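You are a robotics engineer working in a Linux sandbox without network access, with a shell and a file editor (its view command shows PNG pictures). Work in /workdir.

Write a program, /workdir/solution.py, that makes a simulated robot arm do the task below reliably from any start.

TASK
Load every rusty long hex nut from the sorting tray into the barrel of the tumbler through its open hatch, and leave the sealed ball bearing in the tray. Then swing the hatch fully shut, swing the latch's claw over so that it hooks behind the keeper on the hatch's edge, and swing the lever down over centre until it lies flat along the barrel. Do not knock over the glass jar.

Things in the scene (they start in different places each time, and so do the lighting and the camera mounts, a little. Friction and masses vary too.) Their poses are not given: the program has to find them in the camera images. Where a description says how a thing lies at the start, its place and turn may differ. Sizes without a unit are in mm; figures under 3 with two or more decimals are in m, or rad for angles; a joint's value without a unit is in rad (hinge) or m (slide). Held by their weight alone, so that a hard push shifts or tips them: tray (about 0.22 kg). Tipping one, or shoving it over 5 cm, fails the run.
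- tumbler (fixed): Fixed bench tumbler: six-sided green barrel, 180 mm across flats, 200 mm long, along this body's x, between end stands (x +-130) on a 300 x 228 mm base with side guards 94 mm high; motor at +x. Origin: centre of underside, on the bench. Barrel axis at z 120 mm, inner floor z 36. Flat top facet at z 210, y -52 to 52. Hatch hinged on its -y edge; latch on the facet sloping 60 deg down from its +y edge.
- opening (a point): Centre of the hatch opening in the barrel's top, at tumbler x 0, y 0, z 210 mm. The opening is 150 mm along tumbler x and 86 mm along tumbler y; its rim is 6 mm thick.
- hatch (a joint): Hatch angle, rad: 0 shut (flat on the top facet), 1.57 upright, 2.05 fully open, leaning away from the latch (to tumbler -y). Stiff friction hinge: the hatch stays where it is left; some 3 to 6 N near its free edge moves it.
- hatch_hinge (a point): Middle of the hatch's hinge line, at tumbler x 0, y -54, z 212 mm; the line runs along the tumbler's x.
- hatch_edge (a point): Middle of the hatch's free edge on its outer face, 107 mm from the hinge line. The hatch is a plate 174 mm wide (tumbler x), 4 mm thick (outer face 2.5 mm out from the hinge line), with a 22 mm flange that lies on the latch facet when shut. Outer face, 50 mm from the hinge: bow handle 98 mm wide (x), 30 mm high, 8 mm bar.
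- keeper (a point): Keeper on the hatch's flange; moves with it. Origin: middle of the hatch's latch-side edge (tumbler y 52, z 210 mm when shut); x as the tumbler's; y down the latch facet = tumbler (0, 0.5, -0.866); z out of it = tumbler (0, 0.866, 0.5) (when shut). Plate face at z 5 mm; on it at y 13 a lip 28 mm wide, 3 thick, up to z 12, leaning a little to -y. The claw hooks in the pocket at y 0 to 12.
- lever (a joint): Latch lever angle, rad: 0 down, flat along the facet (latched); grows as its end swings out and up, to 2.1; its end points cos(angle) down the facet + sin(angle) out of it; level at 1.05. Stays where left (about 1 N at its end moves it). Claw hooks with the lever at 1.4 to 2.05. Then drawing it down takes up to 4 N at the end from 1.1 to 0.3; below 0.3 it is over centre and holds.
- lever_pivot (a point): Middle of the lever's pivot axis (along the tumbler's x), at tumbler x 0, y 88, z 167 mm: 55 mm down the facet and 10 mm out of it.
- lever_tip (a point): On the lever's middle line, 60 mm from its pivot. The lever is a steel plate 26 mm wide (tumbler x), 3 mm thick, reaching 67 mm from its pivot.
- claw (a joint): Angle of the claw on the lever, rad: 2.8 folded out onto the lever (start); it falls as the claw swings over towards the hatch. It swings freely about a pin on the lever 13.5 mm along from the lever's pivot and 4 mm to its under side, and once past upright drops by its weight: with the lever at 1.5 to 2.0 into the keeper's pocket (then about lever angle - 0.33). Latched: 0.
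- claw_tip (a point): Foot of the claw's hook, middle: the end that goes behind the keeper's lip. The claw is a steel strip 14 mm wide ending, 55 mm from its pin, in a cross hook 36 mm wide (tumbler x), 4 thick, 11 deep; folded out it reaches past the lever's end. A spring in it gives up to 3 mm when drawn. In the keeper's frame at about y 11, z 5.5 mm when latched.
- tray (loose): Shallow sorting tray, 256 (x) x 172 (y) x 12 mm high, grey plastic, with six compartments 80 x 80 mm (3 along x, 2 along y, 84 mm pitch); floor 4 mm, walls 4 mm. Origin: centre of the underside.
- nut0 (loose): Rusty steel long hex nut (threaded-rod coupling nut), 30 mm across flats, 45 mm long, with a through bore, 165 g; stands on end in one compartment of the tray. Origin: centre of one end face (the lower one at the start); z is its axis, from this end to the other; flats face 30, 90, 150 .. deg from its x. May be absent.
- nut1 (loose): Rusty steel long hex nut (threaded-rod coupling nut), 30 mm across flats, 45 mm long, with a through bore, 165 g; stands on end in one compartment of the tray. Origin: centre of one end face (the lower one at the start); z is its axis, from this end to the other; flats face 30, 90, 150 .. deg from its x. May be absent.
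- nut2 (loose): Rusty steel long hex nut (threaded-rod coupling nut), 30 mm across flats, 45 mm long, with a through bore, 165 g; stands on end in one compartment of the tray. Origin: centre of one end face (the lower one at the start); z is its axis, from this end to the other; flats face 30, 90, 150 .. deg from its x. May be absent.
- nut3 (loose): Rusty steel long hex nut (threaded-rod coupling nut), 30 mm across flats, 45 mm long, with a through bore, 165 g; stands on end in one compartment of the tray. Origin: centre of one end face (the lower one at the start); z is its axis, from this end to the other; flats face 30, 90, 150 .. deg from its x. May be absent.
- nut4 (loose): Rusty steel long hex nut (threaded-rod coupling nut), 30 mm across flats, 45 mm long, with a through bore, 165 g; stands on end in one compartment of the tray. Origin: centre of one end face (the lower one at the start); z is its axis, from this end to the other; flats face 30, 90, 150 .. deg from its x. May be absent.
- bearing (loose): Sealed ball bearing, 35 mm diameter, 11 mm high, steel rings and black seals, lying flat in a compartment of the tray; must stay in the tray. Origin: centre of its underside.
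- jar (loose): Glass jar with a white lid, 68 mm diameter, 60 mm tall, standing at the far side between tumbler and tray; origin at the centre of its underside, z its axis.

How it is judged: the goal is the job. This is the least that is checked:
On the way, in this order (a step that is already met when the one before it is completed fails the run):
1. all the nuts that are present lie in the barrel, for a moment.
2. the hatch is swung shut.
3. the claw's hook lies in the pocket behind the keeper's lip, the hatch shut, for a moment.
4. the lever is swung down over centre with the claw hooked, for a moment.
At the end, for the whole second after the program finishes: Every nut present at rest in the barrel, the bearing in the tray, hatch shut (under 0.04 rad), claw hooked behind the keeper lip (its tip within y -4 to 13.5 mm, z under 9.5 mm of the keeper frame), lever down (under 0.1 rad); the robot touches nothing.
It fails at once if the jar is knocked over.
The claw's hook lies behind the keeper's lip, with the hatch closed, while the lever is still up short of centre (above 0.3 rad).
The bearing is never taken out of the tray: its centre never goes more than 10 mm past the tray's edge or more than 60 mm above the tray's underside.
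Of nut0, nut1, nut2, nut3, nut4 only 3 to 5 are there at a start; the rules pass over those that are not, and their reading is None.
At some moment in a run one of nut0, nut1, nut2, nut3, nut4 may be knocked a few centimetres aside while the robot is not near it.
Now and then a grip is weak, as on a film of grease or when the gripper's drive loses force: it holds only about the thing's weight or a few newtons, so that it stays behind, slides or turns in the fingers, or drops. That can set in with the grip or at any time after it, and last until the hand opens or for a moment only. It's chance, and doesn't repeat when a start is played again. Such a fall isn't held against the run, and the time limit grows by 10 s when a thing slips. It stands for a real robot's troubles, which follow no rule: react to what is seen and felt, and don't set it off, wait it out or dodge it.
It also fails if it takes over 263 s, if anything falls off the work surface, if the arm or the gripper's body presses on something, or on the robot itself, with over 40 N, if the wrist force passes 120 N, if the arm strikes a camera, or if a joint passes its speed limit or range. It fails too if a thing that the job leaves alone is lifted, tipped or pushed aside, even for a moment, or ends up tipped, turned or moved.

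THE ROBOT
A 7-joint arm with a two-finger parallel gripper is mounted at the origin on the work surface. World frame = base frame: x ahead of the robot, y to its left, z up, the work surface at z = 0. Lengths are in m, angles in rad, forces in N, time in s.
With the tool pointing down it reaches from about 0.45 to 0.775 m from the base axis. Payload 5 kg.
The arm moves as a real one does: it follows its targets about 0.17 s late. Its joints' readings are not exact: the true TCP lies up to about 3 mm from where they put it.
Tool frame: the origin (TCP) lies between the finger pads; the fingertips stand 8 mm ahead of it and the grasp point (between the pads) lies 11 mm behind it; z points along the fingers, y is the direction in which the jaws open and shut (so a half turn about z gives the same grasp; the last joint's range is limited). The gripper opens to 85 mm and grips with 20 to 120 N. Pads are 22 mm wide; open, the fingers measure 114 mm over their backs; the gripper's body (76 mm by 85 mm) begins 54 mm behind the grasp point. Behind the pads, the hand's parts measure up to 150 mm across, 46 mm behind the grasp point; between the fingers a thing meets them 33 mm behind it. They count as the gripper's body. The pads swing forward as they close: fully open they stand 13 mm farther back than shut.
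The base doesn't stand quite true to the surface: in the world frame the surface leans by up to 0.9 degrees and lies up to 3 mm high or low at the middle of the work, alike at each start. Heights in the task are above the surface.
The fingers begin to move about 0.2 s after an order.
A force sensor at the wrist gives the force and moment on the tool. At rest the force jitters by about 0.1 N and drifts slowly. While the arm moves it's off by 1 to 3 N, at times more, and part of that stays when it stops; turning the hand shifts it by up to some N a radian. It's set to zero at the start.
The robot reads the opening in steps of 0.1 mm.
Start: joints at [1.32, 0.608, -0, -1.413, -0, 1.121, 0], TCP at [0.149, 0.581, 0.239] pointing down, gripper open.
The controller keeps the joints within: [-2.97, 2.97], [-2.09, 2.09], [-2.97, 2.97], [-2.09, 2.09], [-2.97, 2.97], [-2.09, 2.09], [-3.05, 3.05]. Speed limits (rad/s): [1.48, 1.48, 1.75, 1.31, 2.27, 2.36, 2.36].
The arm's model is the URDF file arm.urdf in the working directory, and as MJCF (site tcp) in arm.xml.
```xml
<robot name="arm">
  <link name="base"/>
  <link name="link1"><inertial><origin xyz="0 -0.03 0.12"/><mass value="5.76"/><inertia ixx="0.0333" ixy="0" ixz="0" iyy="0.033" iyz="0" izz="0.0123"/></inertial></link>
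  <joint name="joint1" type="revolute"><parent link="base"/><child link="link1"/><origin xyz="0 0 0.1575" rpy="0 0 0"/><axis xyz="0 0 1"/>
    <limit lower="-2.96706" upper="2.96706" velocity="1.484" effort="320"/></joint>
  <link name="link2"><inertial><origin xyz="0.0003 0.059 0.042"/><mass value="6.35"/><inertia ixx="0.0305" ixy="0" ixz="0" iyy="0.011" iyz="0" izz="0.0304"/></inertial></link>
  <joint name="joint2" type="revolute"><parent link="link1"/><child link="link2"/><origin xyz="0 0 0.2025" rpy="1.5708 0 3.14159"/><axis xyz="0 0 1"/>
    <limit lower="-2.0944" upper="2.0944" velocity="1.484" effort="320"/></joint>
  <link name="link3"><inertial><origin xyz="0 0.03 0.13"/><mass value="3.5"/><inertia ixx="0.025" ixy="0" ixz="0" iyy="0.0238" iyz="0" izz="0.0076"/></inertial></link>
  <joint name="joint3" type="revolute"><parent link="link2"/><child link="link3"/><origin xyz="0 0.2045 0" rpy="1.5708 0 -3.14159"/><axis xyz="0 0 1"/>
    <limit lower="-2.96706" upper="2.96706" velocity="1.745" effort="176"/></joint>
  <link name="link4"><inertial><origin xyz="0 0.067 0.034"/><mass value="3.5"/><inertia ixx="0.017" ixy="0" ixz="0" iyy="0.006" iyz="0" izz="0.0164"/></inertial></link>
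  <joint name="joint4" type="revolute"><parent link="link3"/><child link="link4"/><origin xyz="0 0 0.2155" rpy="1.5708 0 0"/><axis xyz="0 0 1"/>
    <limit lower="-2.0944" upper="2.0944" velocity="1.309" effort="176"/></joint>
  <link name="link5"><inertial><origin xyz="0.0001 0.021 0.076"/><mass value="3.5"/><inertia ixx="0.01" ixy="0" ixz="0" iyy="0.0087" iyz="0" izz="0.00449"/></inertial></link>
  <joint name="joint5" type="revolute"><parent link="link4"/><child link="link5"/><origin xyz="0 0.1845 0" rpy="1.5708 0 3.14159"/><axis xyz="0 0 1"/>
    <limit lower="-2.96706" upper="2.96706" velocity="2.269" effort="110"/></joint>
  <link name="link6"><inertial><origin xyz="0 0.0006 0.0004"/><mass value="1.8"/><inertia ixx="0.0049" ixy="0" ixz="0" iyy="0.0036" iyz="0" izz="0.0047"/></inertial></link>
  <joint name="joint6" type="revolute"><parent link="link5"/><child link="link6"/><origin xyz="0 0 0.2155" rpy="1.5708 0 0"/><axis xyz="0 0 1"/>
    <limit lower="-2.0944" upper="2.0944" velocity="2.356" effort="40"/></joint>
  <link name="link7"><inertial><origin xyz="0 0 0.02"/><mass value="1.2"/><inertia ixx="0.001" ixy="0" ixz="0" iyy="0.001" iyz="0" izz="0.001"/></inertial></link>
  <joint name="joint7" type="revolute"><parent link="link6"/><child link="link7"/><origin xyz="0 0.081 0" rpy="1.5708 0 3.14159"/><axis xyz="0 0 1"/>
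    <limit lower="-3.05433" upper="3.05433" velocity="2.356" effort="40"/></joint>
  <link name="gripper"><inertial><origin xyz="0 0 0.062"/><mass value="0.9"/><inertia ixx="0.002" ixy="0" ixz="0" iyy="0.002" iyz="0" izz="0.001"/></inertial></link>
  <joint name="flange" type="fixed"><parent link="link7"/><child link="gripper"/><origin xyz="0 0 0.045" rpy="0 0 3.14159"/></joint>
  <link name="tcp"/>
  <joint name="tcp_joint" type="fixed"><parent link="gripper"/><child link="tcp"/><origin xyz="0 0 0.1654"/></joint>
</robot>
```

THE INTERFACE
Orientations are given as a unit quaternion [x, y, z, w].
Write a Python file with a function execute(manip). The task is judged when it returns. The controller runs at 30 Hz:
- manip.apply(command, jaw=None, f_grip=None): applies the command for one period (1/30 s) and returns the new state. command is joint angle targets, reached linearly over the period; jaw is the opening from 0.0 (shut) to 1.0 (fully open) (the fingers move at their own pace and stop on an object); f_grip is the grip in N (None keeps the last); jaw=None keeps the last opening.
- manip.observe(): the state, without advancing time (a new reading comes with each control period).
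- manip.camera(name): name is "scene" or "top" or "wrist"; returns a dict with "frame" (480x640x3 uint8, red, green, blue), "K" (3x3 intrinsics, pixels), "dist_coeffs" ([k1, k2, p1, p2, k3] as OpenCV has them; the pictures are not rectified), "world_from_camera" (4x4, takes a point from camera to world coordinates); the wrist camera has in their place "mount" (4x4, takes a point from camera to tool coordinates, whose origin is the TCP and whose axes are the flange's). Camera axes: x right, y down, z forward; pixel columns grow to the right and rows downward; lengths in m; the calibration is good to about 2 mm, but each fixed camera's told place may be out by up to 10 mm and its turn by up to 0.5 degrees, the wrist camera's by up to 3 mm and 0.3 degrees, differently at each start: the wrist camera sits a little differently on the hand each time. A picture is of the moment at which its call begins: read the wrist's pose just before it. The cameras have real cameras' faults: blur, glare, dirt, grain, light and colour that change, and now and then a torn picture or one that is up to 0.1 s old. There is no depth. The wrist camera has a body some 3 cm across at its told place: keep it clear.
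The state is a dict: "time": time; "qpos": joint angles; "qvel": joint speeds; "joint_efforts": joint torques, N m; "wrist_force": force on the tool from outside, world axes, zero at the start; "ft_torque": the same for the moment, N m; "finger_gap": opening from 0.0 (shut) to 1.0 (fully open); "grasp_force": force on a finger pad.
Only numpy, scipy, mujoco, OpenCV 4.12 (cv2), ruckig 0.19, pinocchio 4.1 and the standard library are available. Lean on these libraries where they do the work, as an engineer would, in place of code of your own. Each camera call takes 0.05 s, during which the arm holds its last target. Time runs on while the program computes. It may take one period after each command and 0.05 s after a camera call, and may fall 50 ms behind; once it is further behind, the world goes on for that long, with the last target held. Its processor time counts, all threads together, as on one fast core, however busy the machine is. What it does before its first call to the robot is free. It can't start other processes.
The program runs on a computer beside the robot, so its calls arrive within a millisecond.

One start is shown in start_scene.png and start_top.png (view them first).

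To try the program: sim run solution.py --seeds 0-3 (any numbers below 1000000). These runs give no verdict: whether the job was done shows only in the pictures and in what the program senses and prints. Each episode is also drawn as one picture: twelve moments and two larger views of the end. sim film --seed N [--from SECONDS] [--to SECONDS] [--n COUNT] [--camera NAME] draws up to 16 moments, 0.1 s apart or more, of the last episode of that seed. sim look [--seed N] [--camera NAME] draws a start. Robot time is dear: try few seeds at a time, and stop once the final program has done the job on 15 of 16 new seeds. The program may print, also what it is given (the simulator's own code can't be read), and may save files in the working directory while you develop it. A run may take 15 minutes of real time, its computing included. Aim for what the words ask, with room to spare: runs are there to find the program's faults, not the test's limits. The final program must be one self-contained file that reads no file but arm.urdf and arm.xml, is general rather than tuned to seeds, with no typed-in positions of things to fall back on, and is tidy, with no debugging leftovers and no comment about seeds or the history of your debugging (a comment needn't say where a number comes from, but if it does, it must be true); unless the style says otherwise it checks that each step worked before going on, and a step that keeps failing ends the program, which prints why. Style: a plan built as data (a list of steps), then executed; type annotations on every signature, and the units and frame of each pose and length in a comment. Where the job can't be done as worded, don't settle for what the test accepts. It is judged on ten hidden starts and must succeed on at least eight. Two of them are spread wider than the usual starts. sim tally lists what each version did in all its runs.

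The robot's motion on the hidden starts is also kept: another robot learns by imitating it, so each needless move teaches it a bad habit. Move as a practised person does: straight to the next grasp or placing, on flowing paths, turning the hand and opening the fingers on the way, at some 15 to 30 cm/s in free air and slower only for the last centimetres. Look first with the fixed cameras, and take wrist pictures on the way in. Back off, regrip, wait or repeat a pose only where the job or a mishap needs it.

View /workdir/start_scene.png

View /workdir/start_top.png

```bash
cd /workdir; ls -la; cat arm.xml; sim --help; nproc; python -V
```

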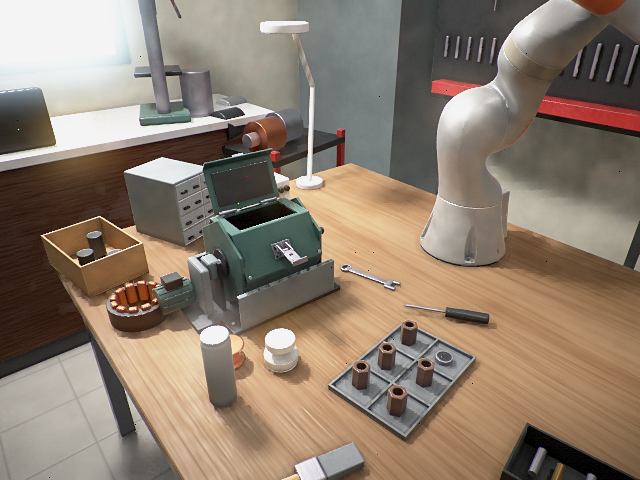

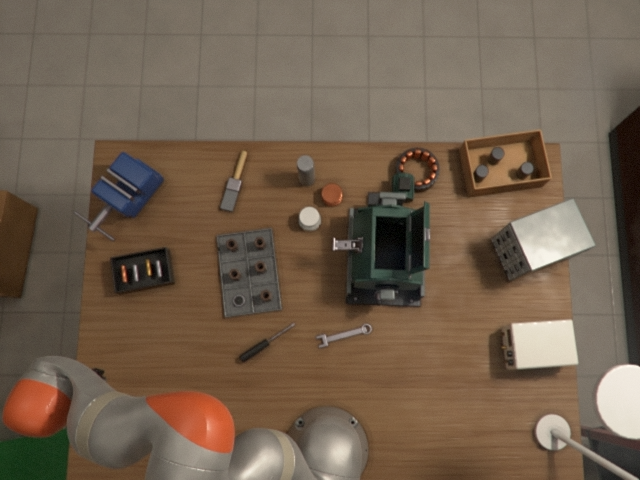

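```text
total 884
drwxr-xr-x  3 agent agent   4096 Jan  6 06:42 .
drwxr-xr-x 23 root  root    4096 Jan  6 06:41 ..
-rw-r--r--  1 agent agent   3293 Jan  1  1970 arm.urdf
-rw-r--r--  1 agent agent   2247 Jan  1  1970 arm.xml
drwxr-xr-x  2 agent agent   4096 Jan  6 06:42 pics
-rw-r--r--  1 agent agent 461431 Jan  1  1970 start_scene.png
-rw-r--r--  1 agent agent 418328 Jan  1  1970 start_top.png
<mujoco model="arm">
  <compiler angle="radian" eulerseq="XYZ"/>
  <worldbody>
    <body name="link1" pos="0 0 0.1575" euler="0 0 0">
      <joint name="joint1" axis="0 0 1" range="-2.96706 2.96706" armature="6.59"/>
      <inertial pos="0 -0.03 0.12" mass="5.76" fullinertia="0.0333 0.033 0.0123 0 0 0"/>
      <body name="link2" pos="0 0 0.2025" euler="1.5708 0 3.14159">
        <joint name="joint2" axis="0 0 1" range="-2.0944 2.0944" armature="6.58"/>
        <inertial pos="0.0003 0.059 0.042" mass="6.35" fullinertia="0.0305 0.011 0.0304 0 0 0"/>
        <body name="link3" pos="0 0.2045 0" euler="1.5708 0 -3.14159">
          <joint name="joint3" axis="0 0 1" range="-2.96706 2.96706" armature="3.12"/>
          <inertial pos="0 0.03 0.13" mass="3.5" fullinertia="0.025 0.0238 0.0076 0 0 0"/>
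          <body name="link4" pos="0 0 0.2155" euler="1.5708 0 0">
            <joint name="joint4" axis="0 0 1" range="-2.0944 2.0944" armature="3.12"/>
            <inertial pos="0 0.067 0.034" mass="3.5" fullinertia="0.017 0.006 0.0164 0 0 0"/>
            <body name="link5" pos="0 0.1845 0" euler="1.5708 0 3.14159">
              <joint name="joint5" axis="0 0 1" range="-2.96706 2.96706" armature="1.76"/>
              <inertial pos="0.0001 0.021 0.076" mass="3.5" fullinertia="0.01 0.0087 0.00449 0 0 0"/>
              <body name="link6" pos="0 0 0.2155" euler="1.5708 0 0">
                <joint name="joint6" axis="0 0 1" range="-2.0944 2.0944" armature="0.512"/>
                <inertial pos="0 0.0006 0.0004" mass="1.8" fullinertia="0.0049 0.0036 0.0047 0 0 0"/>
                <body name="link7" pos="0 0.081 0" euler="1.5708 0 3.14159">
                  <joint name="joint7" axis="0 0 1" range="-3.05433 3.05433" armature="0.504"/>
                  <inertial pos="0 0 0.02" mass="1.2" fullinertia="0.001 0.001 0.001 0 0 0"/>
                  <body name="gripper" pos="0 0 0.045" euler="0 0 3.14159">
                    <inertial pos="0 0 0.062" mass="0.9" diaginertia="0.002 0.002 0.001"/>
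                    <site name="tcp" pos="0 0 0.1654"/>
                  </body>
                </body>
              </body>
            </body>
          </body>
        </body>
      </body>
    </body>
  </worldbody>
</mujoco>usage: sim [-h] {run,look,film,tally} ...

positional arguments:
  {run,look,film,tally}

options:
  -h, --help            show this help message and exit
4
Python 3.13.15
```

```bash
cd /workdir; for c in run look film tally; do sim $c --help; done; ls pics; sim tally; pip list 2>/dev/null
```

```text
usage: sim run [-h] [--seeds SEEDS] [--film] program

positional arguments:
  program

options:
  -h, --help     show this help message and exit
  --seeds SEEDS
  --film
usage: sim look [-h] [--seed SEED] [--camera CAMERA]

options:
  -h, --help       show this help message and exit
  --seed SEED
  --camera CAMERA
usage: sim film [-h] [--seed SEED] [--from START] [--to STOP] [--n N]
                [--camera CAMERA]

options:
  -h, --help       show this help message and exit
  --seed SEED
  --from START
  --to STOP
  --n N
  --camera CAMERA
usage: sim tally [-h] [program]

positional arguments:
  program

options:
  -h, --help  show this help message and exit
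no runs yet
```

```bash
cd /workdir; for s in 0 1 2 3 4 5; do for c in scene top; do sim look --seed $s --camera $c; done; done; sim look --seed 0 --camera wrist; ls pics
```

```text
picture: /workdir/pics/look_1.png
picture: /workdir/pics/look_2.png
picture: /workdir/pics/look_3.png
picture: /workdir/pics/look_4.png
picture: /workdir/pics/look_5.png
picture: /workdir/pics/look_6.png
picture: /workdir/pics/look_7.png
picture: /workdir/pics/look_8.png
picture: /workdir/pics/look_9.png
picture: /workdir/pics/look_10.png
picture: /workdir/pics/look_11.png
picture: /workdir/pics/look_12.png
picture: /workdir/pics/look_13.png
look_1.png
look_10.png
look_11.png
look_12.png
look_13.png
look_2.png
look_3.png
look_4.png
look_5.png
look_6.png
look_7.png
look_8.png
look_9.png
```

```bash
cd /workdir; python -c "
import cv2,numpy as np
I=[cv2.imread(f'pics/look_{i}.png') for i in range(1,14)]
print([i.shape for i in I])
cv2.imwrite('/tmp/a.png',np.vstack([np.hstack(I[0:6:2]),np.hstack(I[6:12:2])]))
cv2.imwrite('/tmp/b.png',np.vstack([np.hstack(I[1:6:2]),np.hstack(I[7:12:2])]))
"
```

View /tmp/a.png

View /tmp/b.png

View /workdir/pics/look_13.png

```text
[(480, 640, 3), (480, 640, 3), (480, 640, 3), (480, 640, 3), (480, 640, 3), (480, 640, 3), (480, 640, 3), (480, 640, 3), (480, 640, 3), (480, 640, 3), (480, 640, 3), (480, 640, 3), (480, 640, 3)]
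```

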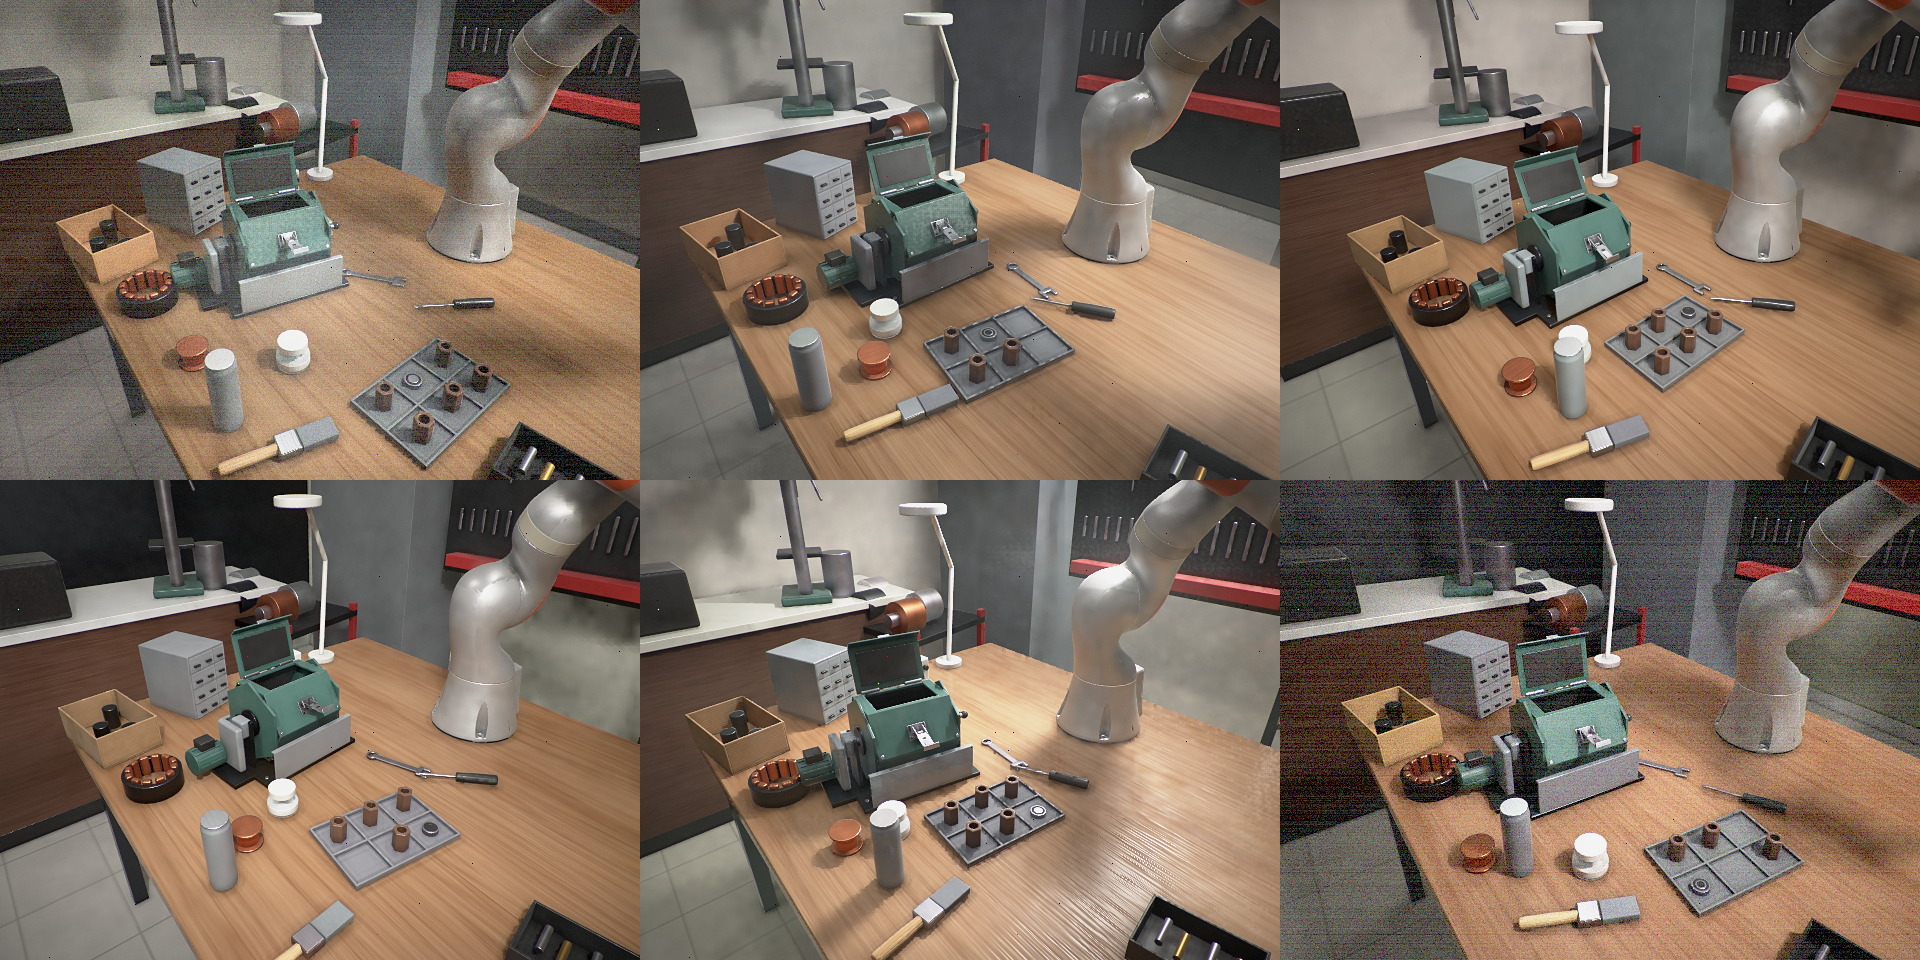

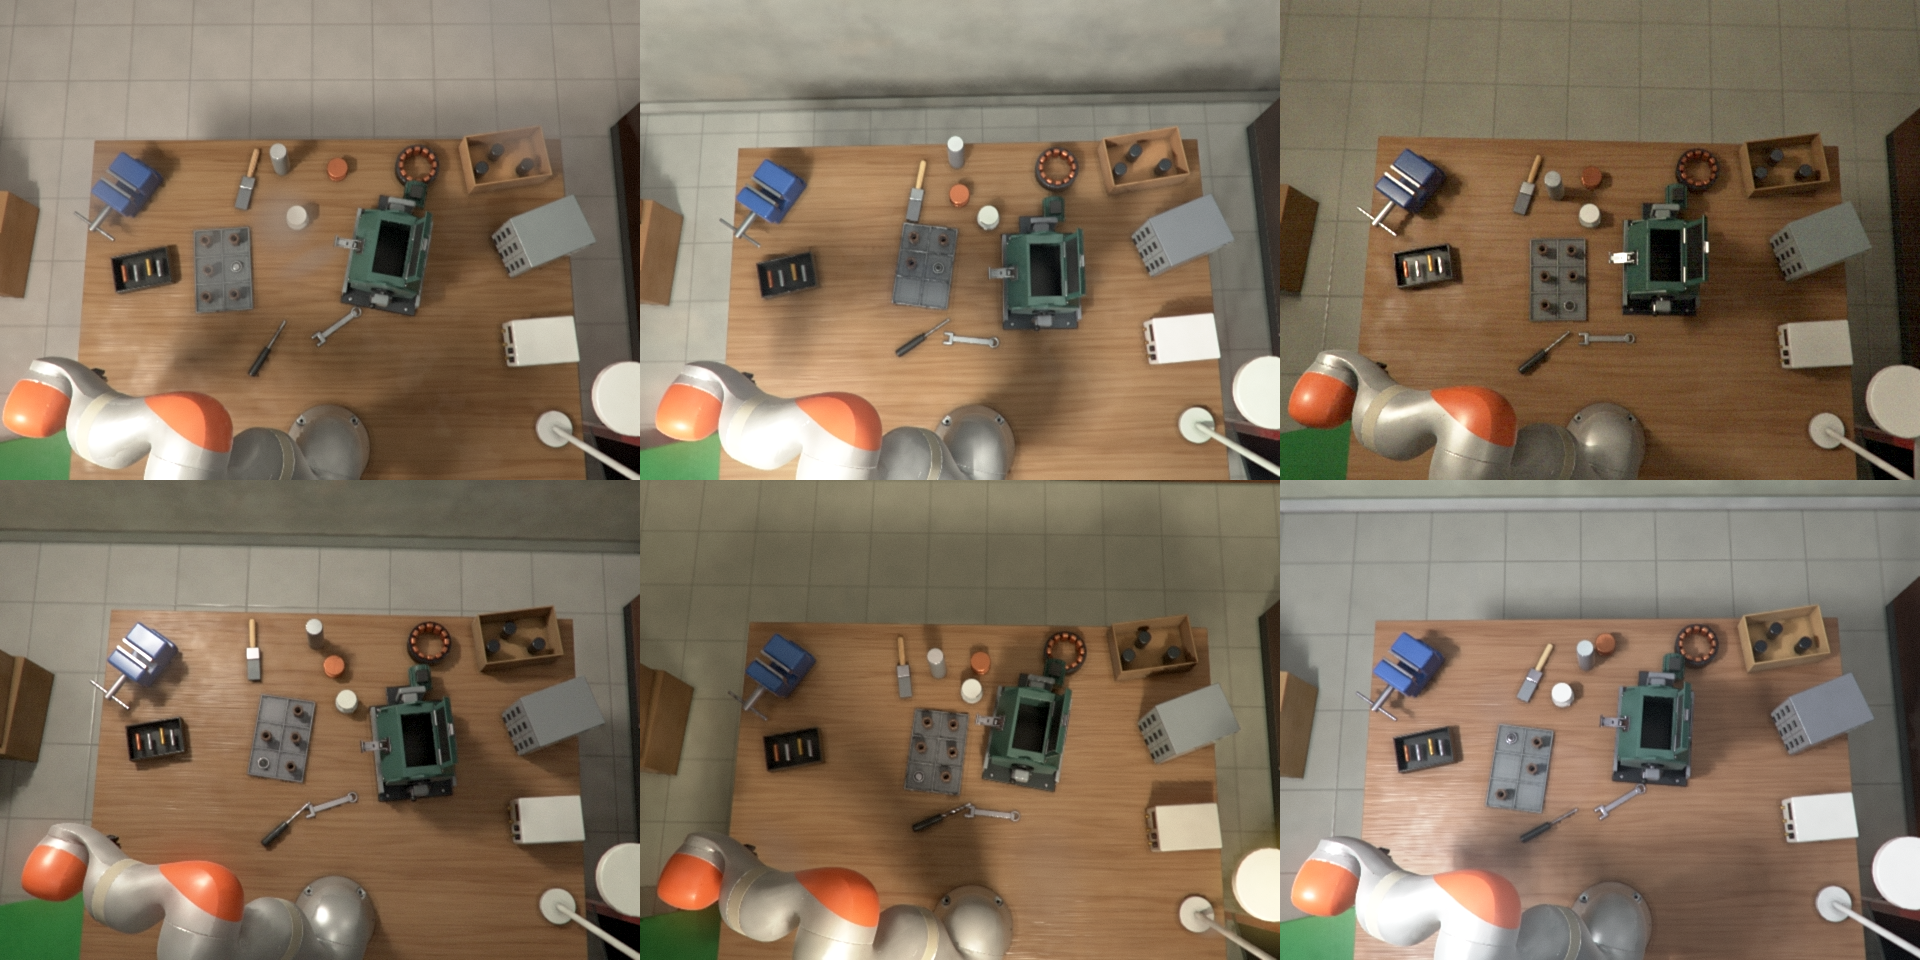

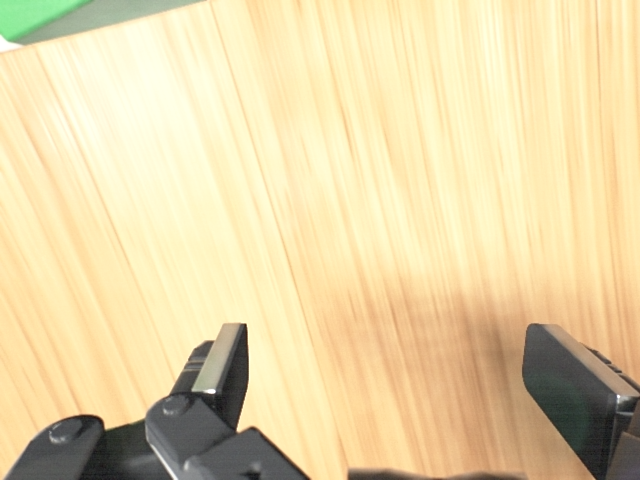

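```bash
cd /workdir; mkdir -p dev data; cat > dev/p0.py <<'E'
import numpy as np, pickle, time, os
def execute(manip):
    np.set_printoptions(precision=4,suppress=True)
    print(manip.observe())
    out={}
    for n in ("scene","top","wrist"):
        out[n]=[manip.camera(n) for _ in range(3)]
        print(n,{k:v for k,v in out[n][0].items() if k!='frame'})
    print([a for a in dir(manip) if not a.startswith('_')], os.getcwd())
    pickle.dump(out,open(f'data/p0_{int(time.time()*10)%1000000}.pkl','wb'))
E
time sim run dev/p0.py --seeds 0-1; ls data pics
```

```text
seed 0: ran (1.75 s)
  peaks (forces smoothed over 0.04 s; joint_speed as a share of its limit): {'wrist_N': 0.02, 'joint_speed': 0.0}
  printed:
    {'time': 0.0, 'qpos': array([ 1.32  ,  0.6078,  0.    , -1.4132,  0.    ,  1.1206,  0.    ]), 'qvel': array([-0.0032, -0.0015, -0.0026, -0.0004,  0.0014,  0.0045,  0.0006]), 'joint_efforts': array([  0.3569, -58.4243,  -0.352 ,  23.8055,  -0.6271,   0.0072,
             0.0125]), 'wrist_force': array([0., 0., 0.]), 'ft_torque': array([-0.0039, -0.0025, -0.0058]), 'grasp_force': 0.0, 'finger_gap': 1.0003278688524588}
    scene {'K': array([[460.7467,   0.    , 322.04  ],
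           [  0.    , 460.8867, 240.0533],
           [  0.    ,   0.    ,   1.    ]]), 'dist_coeffs': array([0., 0., 0., 0., 0.]), 'world_from_camera': array([[-0.7946,  0.3053, -0.5247,  1.0424],
           [ 0.607 ,  0.4122, -0.6794,  0.6612],
           [ 0.0089, -0.8584, -0.5129,  0.6973],
           [ 0.    ,  0.    ,  0.    ,  1.    ]])}
    top {'K': array([[603.4667,   0.    , 337.5   ],
           [  0.    , 603.4667, 254.5667],
           [  0.    ,   0.    ,   1.    ]]), 'dist_coeffs': array([-0.0103,  0.    ,  0.    ,  0.    ,  0.    ]), 'world_from_camera': array([[-0.0101, -0.9806,  0.1957,  0.2107],
           [-0.9999,  0.0112,  0.0044, -0.0385],
           [-0.0065, -0.1956, -0.9807,  1.8299],
           [ 0.    ,  0.    ,  0.    ,  1.    ]])}
    wrist {'K': array([[450.69,   0.  , 319.88],
           [  0.  , 450.69, 241.25],
           [  0.  ,   0.  ,   1.  ]]), 'dist_coeffs': array([0.1409, 0.    , 0.    , 0.    , 0.    ]), 'mount': array([[ 0.0018, -0.9605, -0.2783,  0.0714],
           [ 1.    ,  0.0016,  0.001 , -0.0195],
           [-0.0006, -0.2783,  0.9605, -0.1339],
           [ 0.    ,  0.    ,  0.    ,  1.    ]])}
    ['IKError', 'apply', 'camera', 'observe'] /workdir
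seed 1: ran (1.75 s)
  peaks (forces smoothed over 0.04 s; joint_speed as a share of its limit): {'wrist_N': 0.02, 'joint_speed': 0.0}
  printed:
    {'time': 0.0, 'qpos': array([ 1.32  ,  0.6078,  0.    , -1.4132,  0.    ,  1.1206, -0.    ]), 'qvel': array([-0.0027, -0.0003,  0.0035,  0.0024,  0.0018,  0.0021,  0.0015]), 'joint_efforts': array([  0.3587, -58.4107,  -0.3454,  23.8217,  -0.6149,   0.0124,
             0.0123]), 'wrist_force': array([0., 0., 0.]), 'ft_torque': array([ 0.0058, -0.0132,  0.0039]), 'grasp_force': 0.0, 'finger_gap': 1.0003278688524588}
    scene {'K': array([[460.7467,   0.    , 322.04  ],
           [  0.    , 460.8867, 240.0533],
           [  0.    ,   0.    ,   1.    ]]), 'dist_coeffs': array([0., 0., 0., 0., 0.]), 'world_from_camera': array([[-0.781 ,  0.3083, -0.5431,  1.0472],
           [ 0.6245,  0.3923, -0.6753,  0.6412],
           [ 0.0049, -0.8666, -0.499 ,  0.655 ],
           [ 0.    ,  0.    ,  0.    ,  1.    ]])}
    top {'K': array([[603.4667,   0.    , 337.5   ],
           [  0.    , 603.4667, 254.5667],
           [  0.    ,   0.    ,   1.    ]]), 'dist_coeffs': array([-0.0103,  0.    ,  0.    ,  0.    ,  0.    ]), 'world_from_camera': array([[-0.0196, -0.9793,  0.2013,  0.1881],
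           [-0.9997,  0.0223,  0.0112, -0.0266],
           [-0.0155, -0.201 , -0.9795,  1.8477],
           [ 0.    ,  0.    ,  0.    ,  1.    ]])}
    wrist {'K': array([[450.69,   0.  , 319.88],
           [  0.  , 450.69, 241.25],
           [  0.  ,   0.  ,   1.  ]]), 'dist_coeffs': array([0.1409, 0.    , 0.    , 0.    , 0.    ]), 'mount': array([[ 0.0018, -0.9605, -0.2783,  0.0714],
           [ 1.    ,  0.0016,  0.001 , -0.0195],
           [-0.0006, -0.2783,  0.9605, -0.1339],
           [ 0.    ,  0.    ,  0.    ,  1.    ]])}
    ['IKError', 'apply', 'camera', 'observe'] /workdir
2 run
data:
p0_178660.pkl
p0_178662.pkl

pics:
look_1.png
look_10.png
look_11.png
look_12.png
look_13.png
look_2.png
look_3.png
look_4.png
look_5.png
look_6.png
look_7.png
look_8.png
look_9.png

real	0m20.329s
user	0m0.031s
sys	0m0.020s
```

```bash
cd /workdir; cat > /tmp/v.py <<'E'
import pickle,cv2,numpy as np,glob
out=[]
for f in sorted(glob.glob('data/p0_*')):
    d=pickle.load(open(f,'rb'))
    t=np.mean([c['frame'] for c in d['top']],0).astype(np.uint8)[150:350,280:480,::-1]
    s=np.mean([c['frame'] for c in d['scene']],0).astype(np.uint8)[130:330,160:360,::-1]
    out.append(np.hstack([cv2.resize(x,None,fx=4,fy=4,interpolation=cv2.INTER_CUBIC) for x in (t,s)]))
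cv2.imwrite('/tmp/a.png',np.vstack(out))
E
python /tmp/v.py
```

View /tmp/a.png

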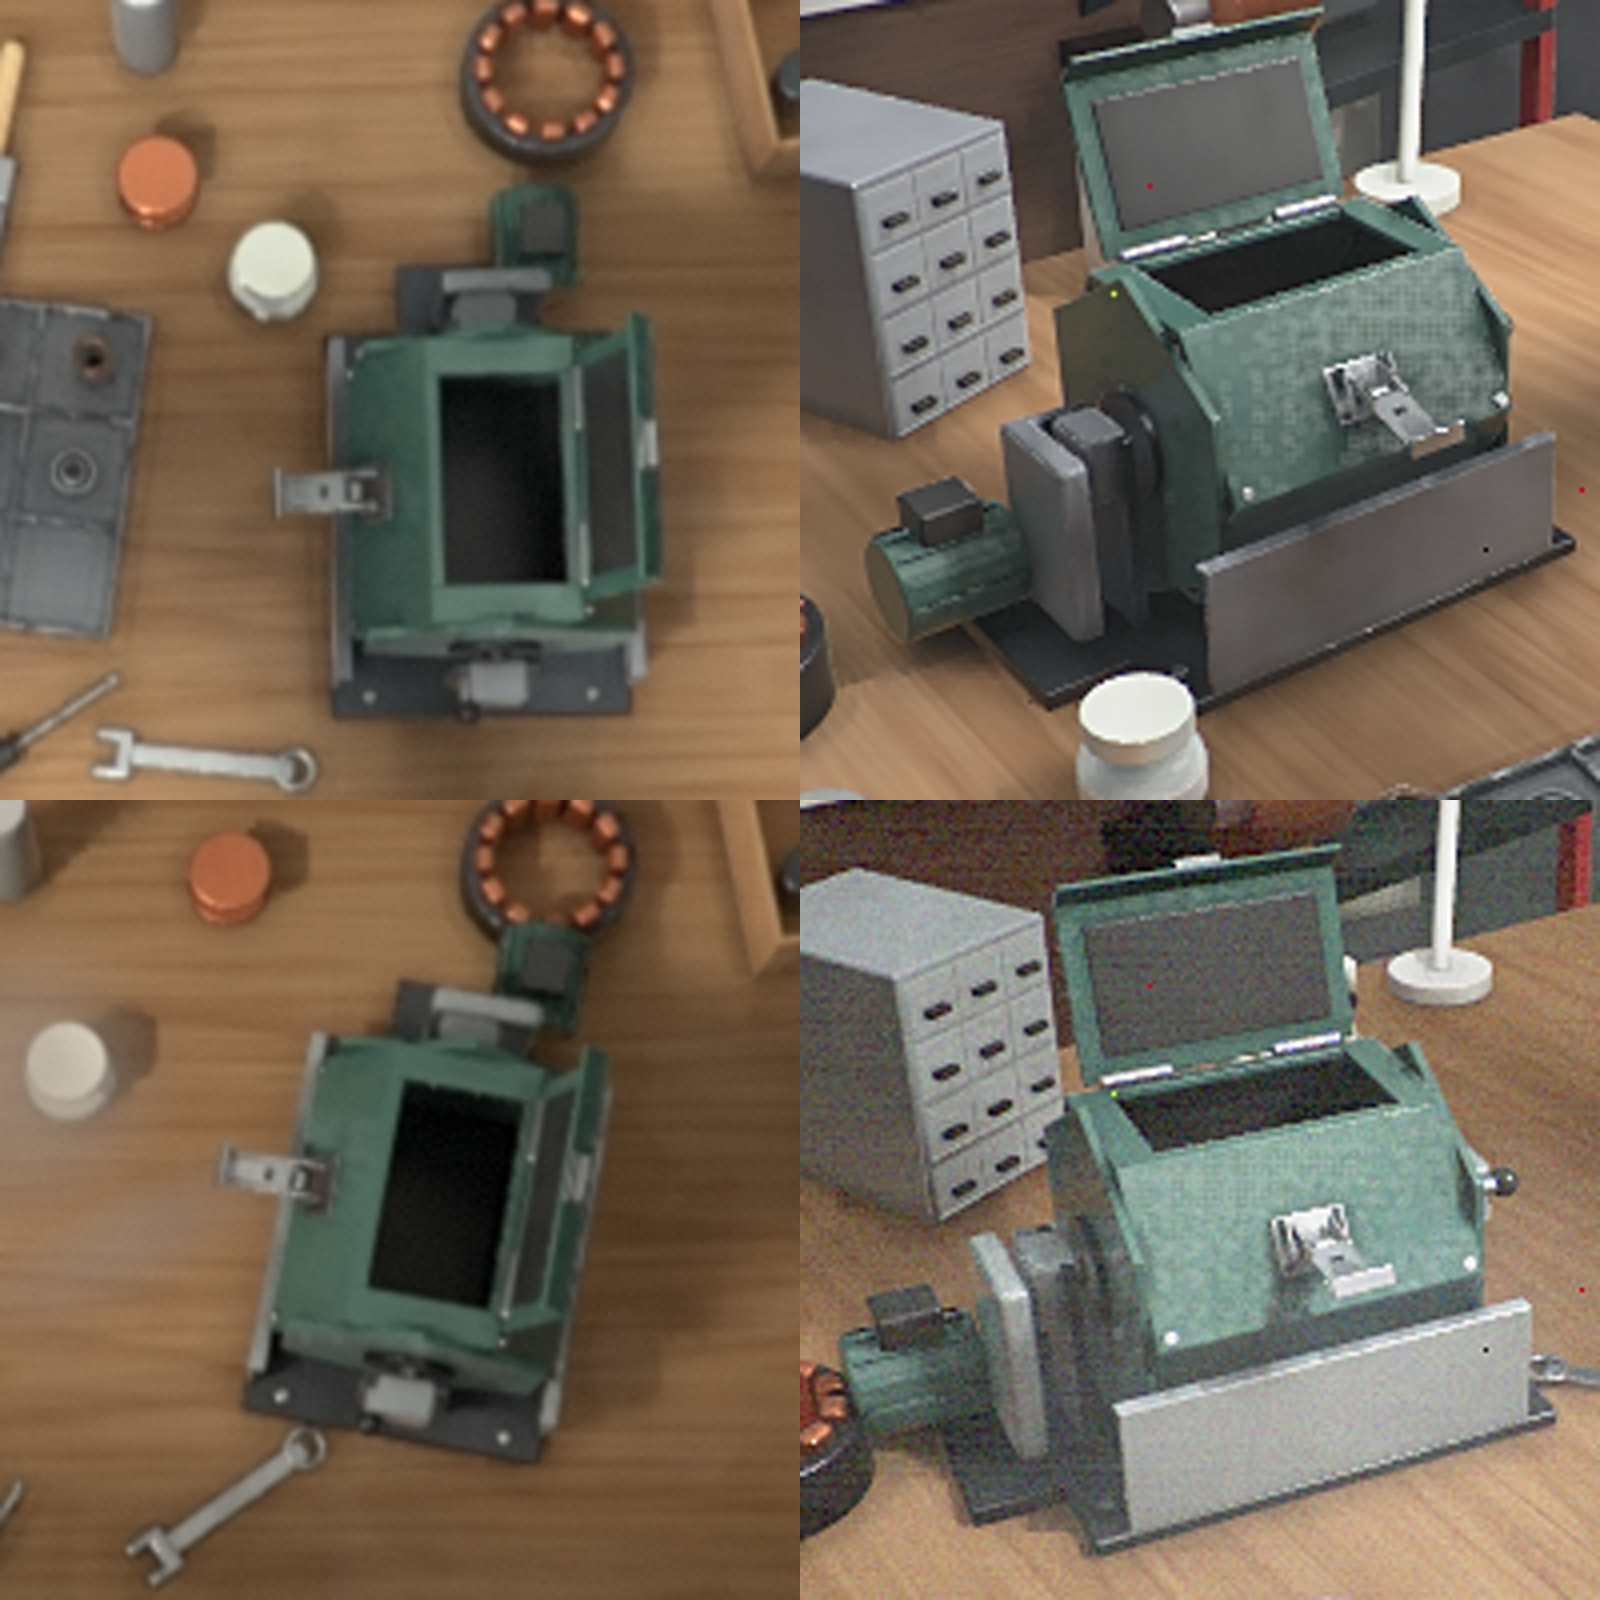

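```bash
cd /workdir; cat > dev/lib0.py <<'E'
import numpy as np, cv2, mujoco, pickle, time
from scipy.spatial.transform import Rotation as Rot
M=mujoco.MjModel.from_xml_path('/workdir/arm.xml'); D=mujoco.MjData(M)
def fk(q):
    D.qpos[:]=q; mujoco.mj_kinematics(M,D); T=np.eye(4); T[:3,:3]=D.site_xmat[0].reshape(3,3); T[:3,3]=D.site_xpos[0]; return T
def rot(p): return Rot.from_euler('ZXY',[p[3],np.pi,p[4]]).as_matrix()
F=[0,1,3,4,5,6]
def ik(p,q):
    q=q.copy();R=rot(p);J=np.zeros((6,7))
    for _ in range(20):
        T=fk(q); e=np.r_[p[:3]-T[:3,3],Rot.from_matrix(R@T[:3,:3].T).as_rotvec()]
        if abs(e).max()<1e-6:break
        mujoco.mj_comPos(M,D); mujoco.mj_jacSite(M,D,J[:3],J[3:],0)
        q[F]+=np.linalg.solve(J[:,F],e)
    return q
def plane(cam,T,uv,z):
    n=cv2.undistortPoints(np.array(uv,float).reshape(-1,1,2),cam['K'],cam['dist_coeffs']).reshape(-1,2)
    r=np.c_[n,np.ones(len(n))]@T[:3,:3].T
    return T[:3,3]+r*((z-T[2,3])/r[:,2])[:,None]
class R:
    def __init__(s,m):
        s.m=m; s.st=m.observe(); s.q=s.st['qpos'].copy(); s.q[2]=0; T=fk(s.q); s.p=np.r_[T[:3,3],np.arctan2(T[1,0],T[0,0]),0]; s.log=[]; s.pics=[]; s.jaw=1.;s.f=40
    def tick(s,p):
        s.p=np.array(p,float); s.q=ik(s.p,s.q); s.st=s.m.apply(s.q,jaw=s.jaw,f_grip=s.f); s.log.append((s.p,s.q,s.st))
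    def go(s,p,v=.25):
        a=s.p.copy();p=np.array(p,float);T=max(1.9*np.linalg.norm((p-a)[:3])/v,1.9*abs(p-a)[3:].max()/1.0,.4);n=int(T*30)
        for i in range(1,n+1):
            u=i/n; s.tick(a+(p-a)*u**3*(10-15*u+6*u*u))
    def wait(s,t):
        for _ in range(int(t*30)): s.tick(s.p)
    def pic(s,tag,names=('wrist',)):
        for n in names:
            st=s.m.observe(); c=s.m.camera(n); c.update(tag=tag,name=n,st=st,tcp=fk(st['qpos']))
            c['T']=c['tcp']@c['mount'] if n=='wrist' else c['world_from_camera']; s.pics.append(c)
        return c
    def save(s,name): pickle.dump((s.pics,s.log),open(f'/workdir/data/{name}.pkl','wb'))
E
cat > /tmp/v.py <<'E'
import sys; sys.path.insert(0,'dev')
from lib0 import *
d=pickle.load(open('data/p0_178662.pkl','rb'));c=d['top'][0];print(c['world_from_camera'])
uv=np.array([[402,281],[523,296],[492,508],[369,488]])/4+[280,150]
P=plane(c,c['world_from_camera'],uv,.21);print(P,P.mean(0))
print(plane(c,c['world_from_camera'],[[224,270],[197,229],[250,228],[252,311],[297,215]],.01))
print(fk([1.32,0.608,0,-1.413,0,1.121,0]))
E
python /tmp/v.py
```

```text
[[-0.01011055 -0.98062165  0.19565009  0.21066503]
 [-0.99992749  0.01119477  0.00443653 -0.03853391]
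 [-0.00654082 -0.19559105 -0.98066373  1.82991494]
 [ 0.          0.          0.          1.        ]]
[[ 0.62933226 -0.15118576  0.21      ]
 [ 0.61766872 -0.2344903   0.21      ]
 [ 0.46970487 -0.20843795  0.21      ]
 [ 0.48440937 -0.12525571  0.21      ]] [ 0.55027881 -0.17984243  0.21      ]
[[0.52949717 0.31800209 0.01      ]
 [0.65976244 0.40555157 0.01      ]
 [0.66099857 0.24063326 0.01      ]
 [0.40277583 0.22987999 0.01      ]
 [0.70097299 0.09468818 0.01      ]]
[[ 2.48173086e-01  9.68715701e-01 -1.03573466e-04  1.48890650e-01]
 [ 9.68715619e-01 -2.48173108e-01 -3.96706490e-04  5.81169645e-01]
 [-4.09999955e-04 -1.88136008e-06 -9.99999916e-01  2.39271346e-01]
 [ 0.00000000e+00  0.00000000e+00  0.00000000e+00  1.00000000e+00]]
```

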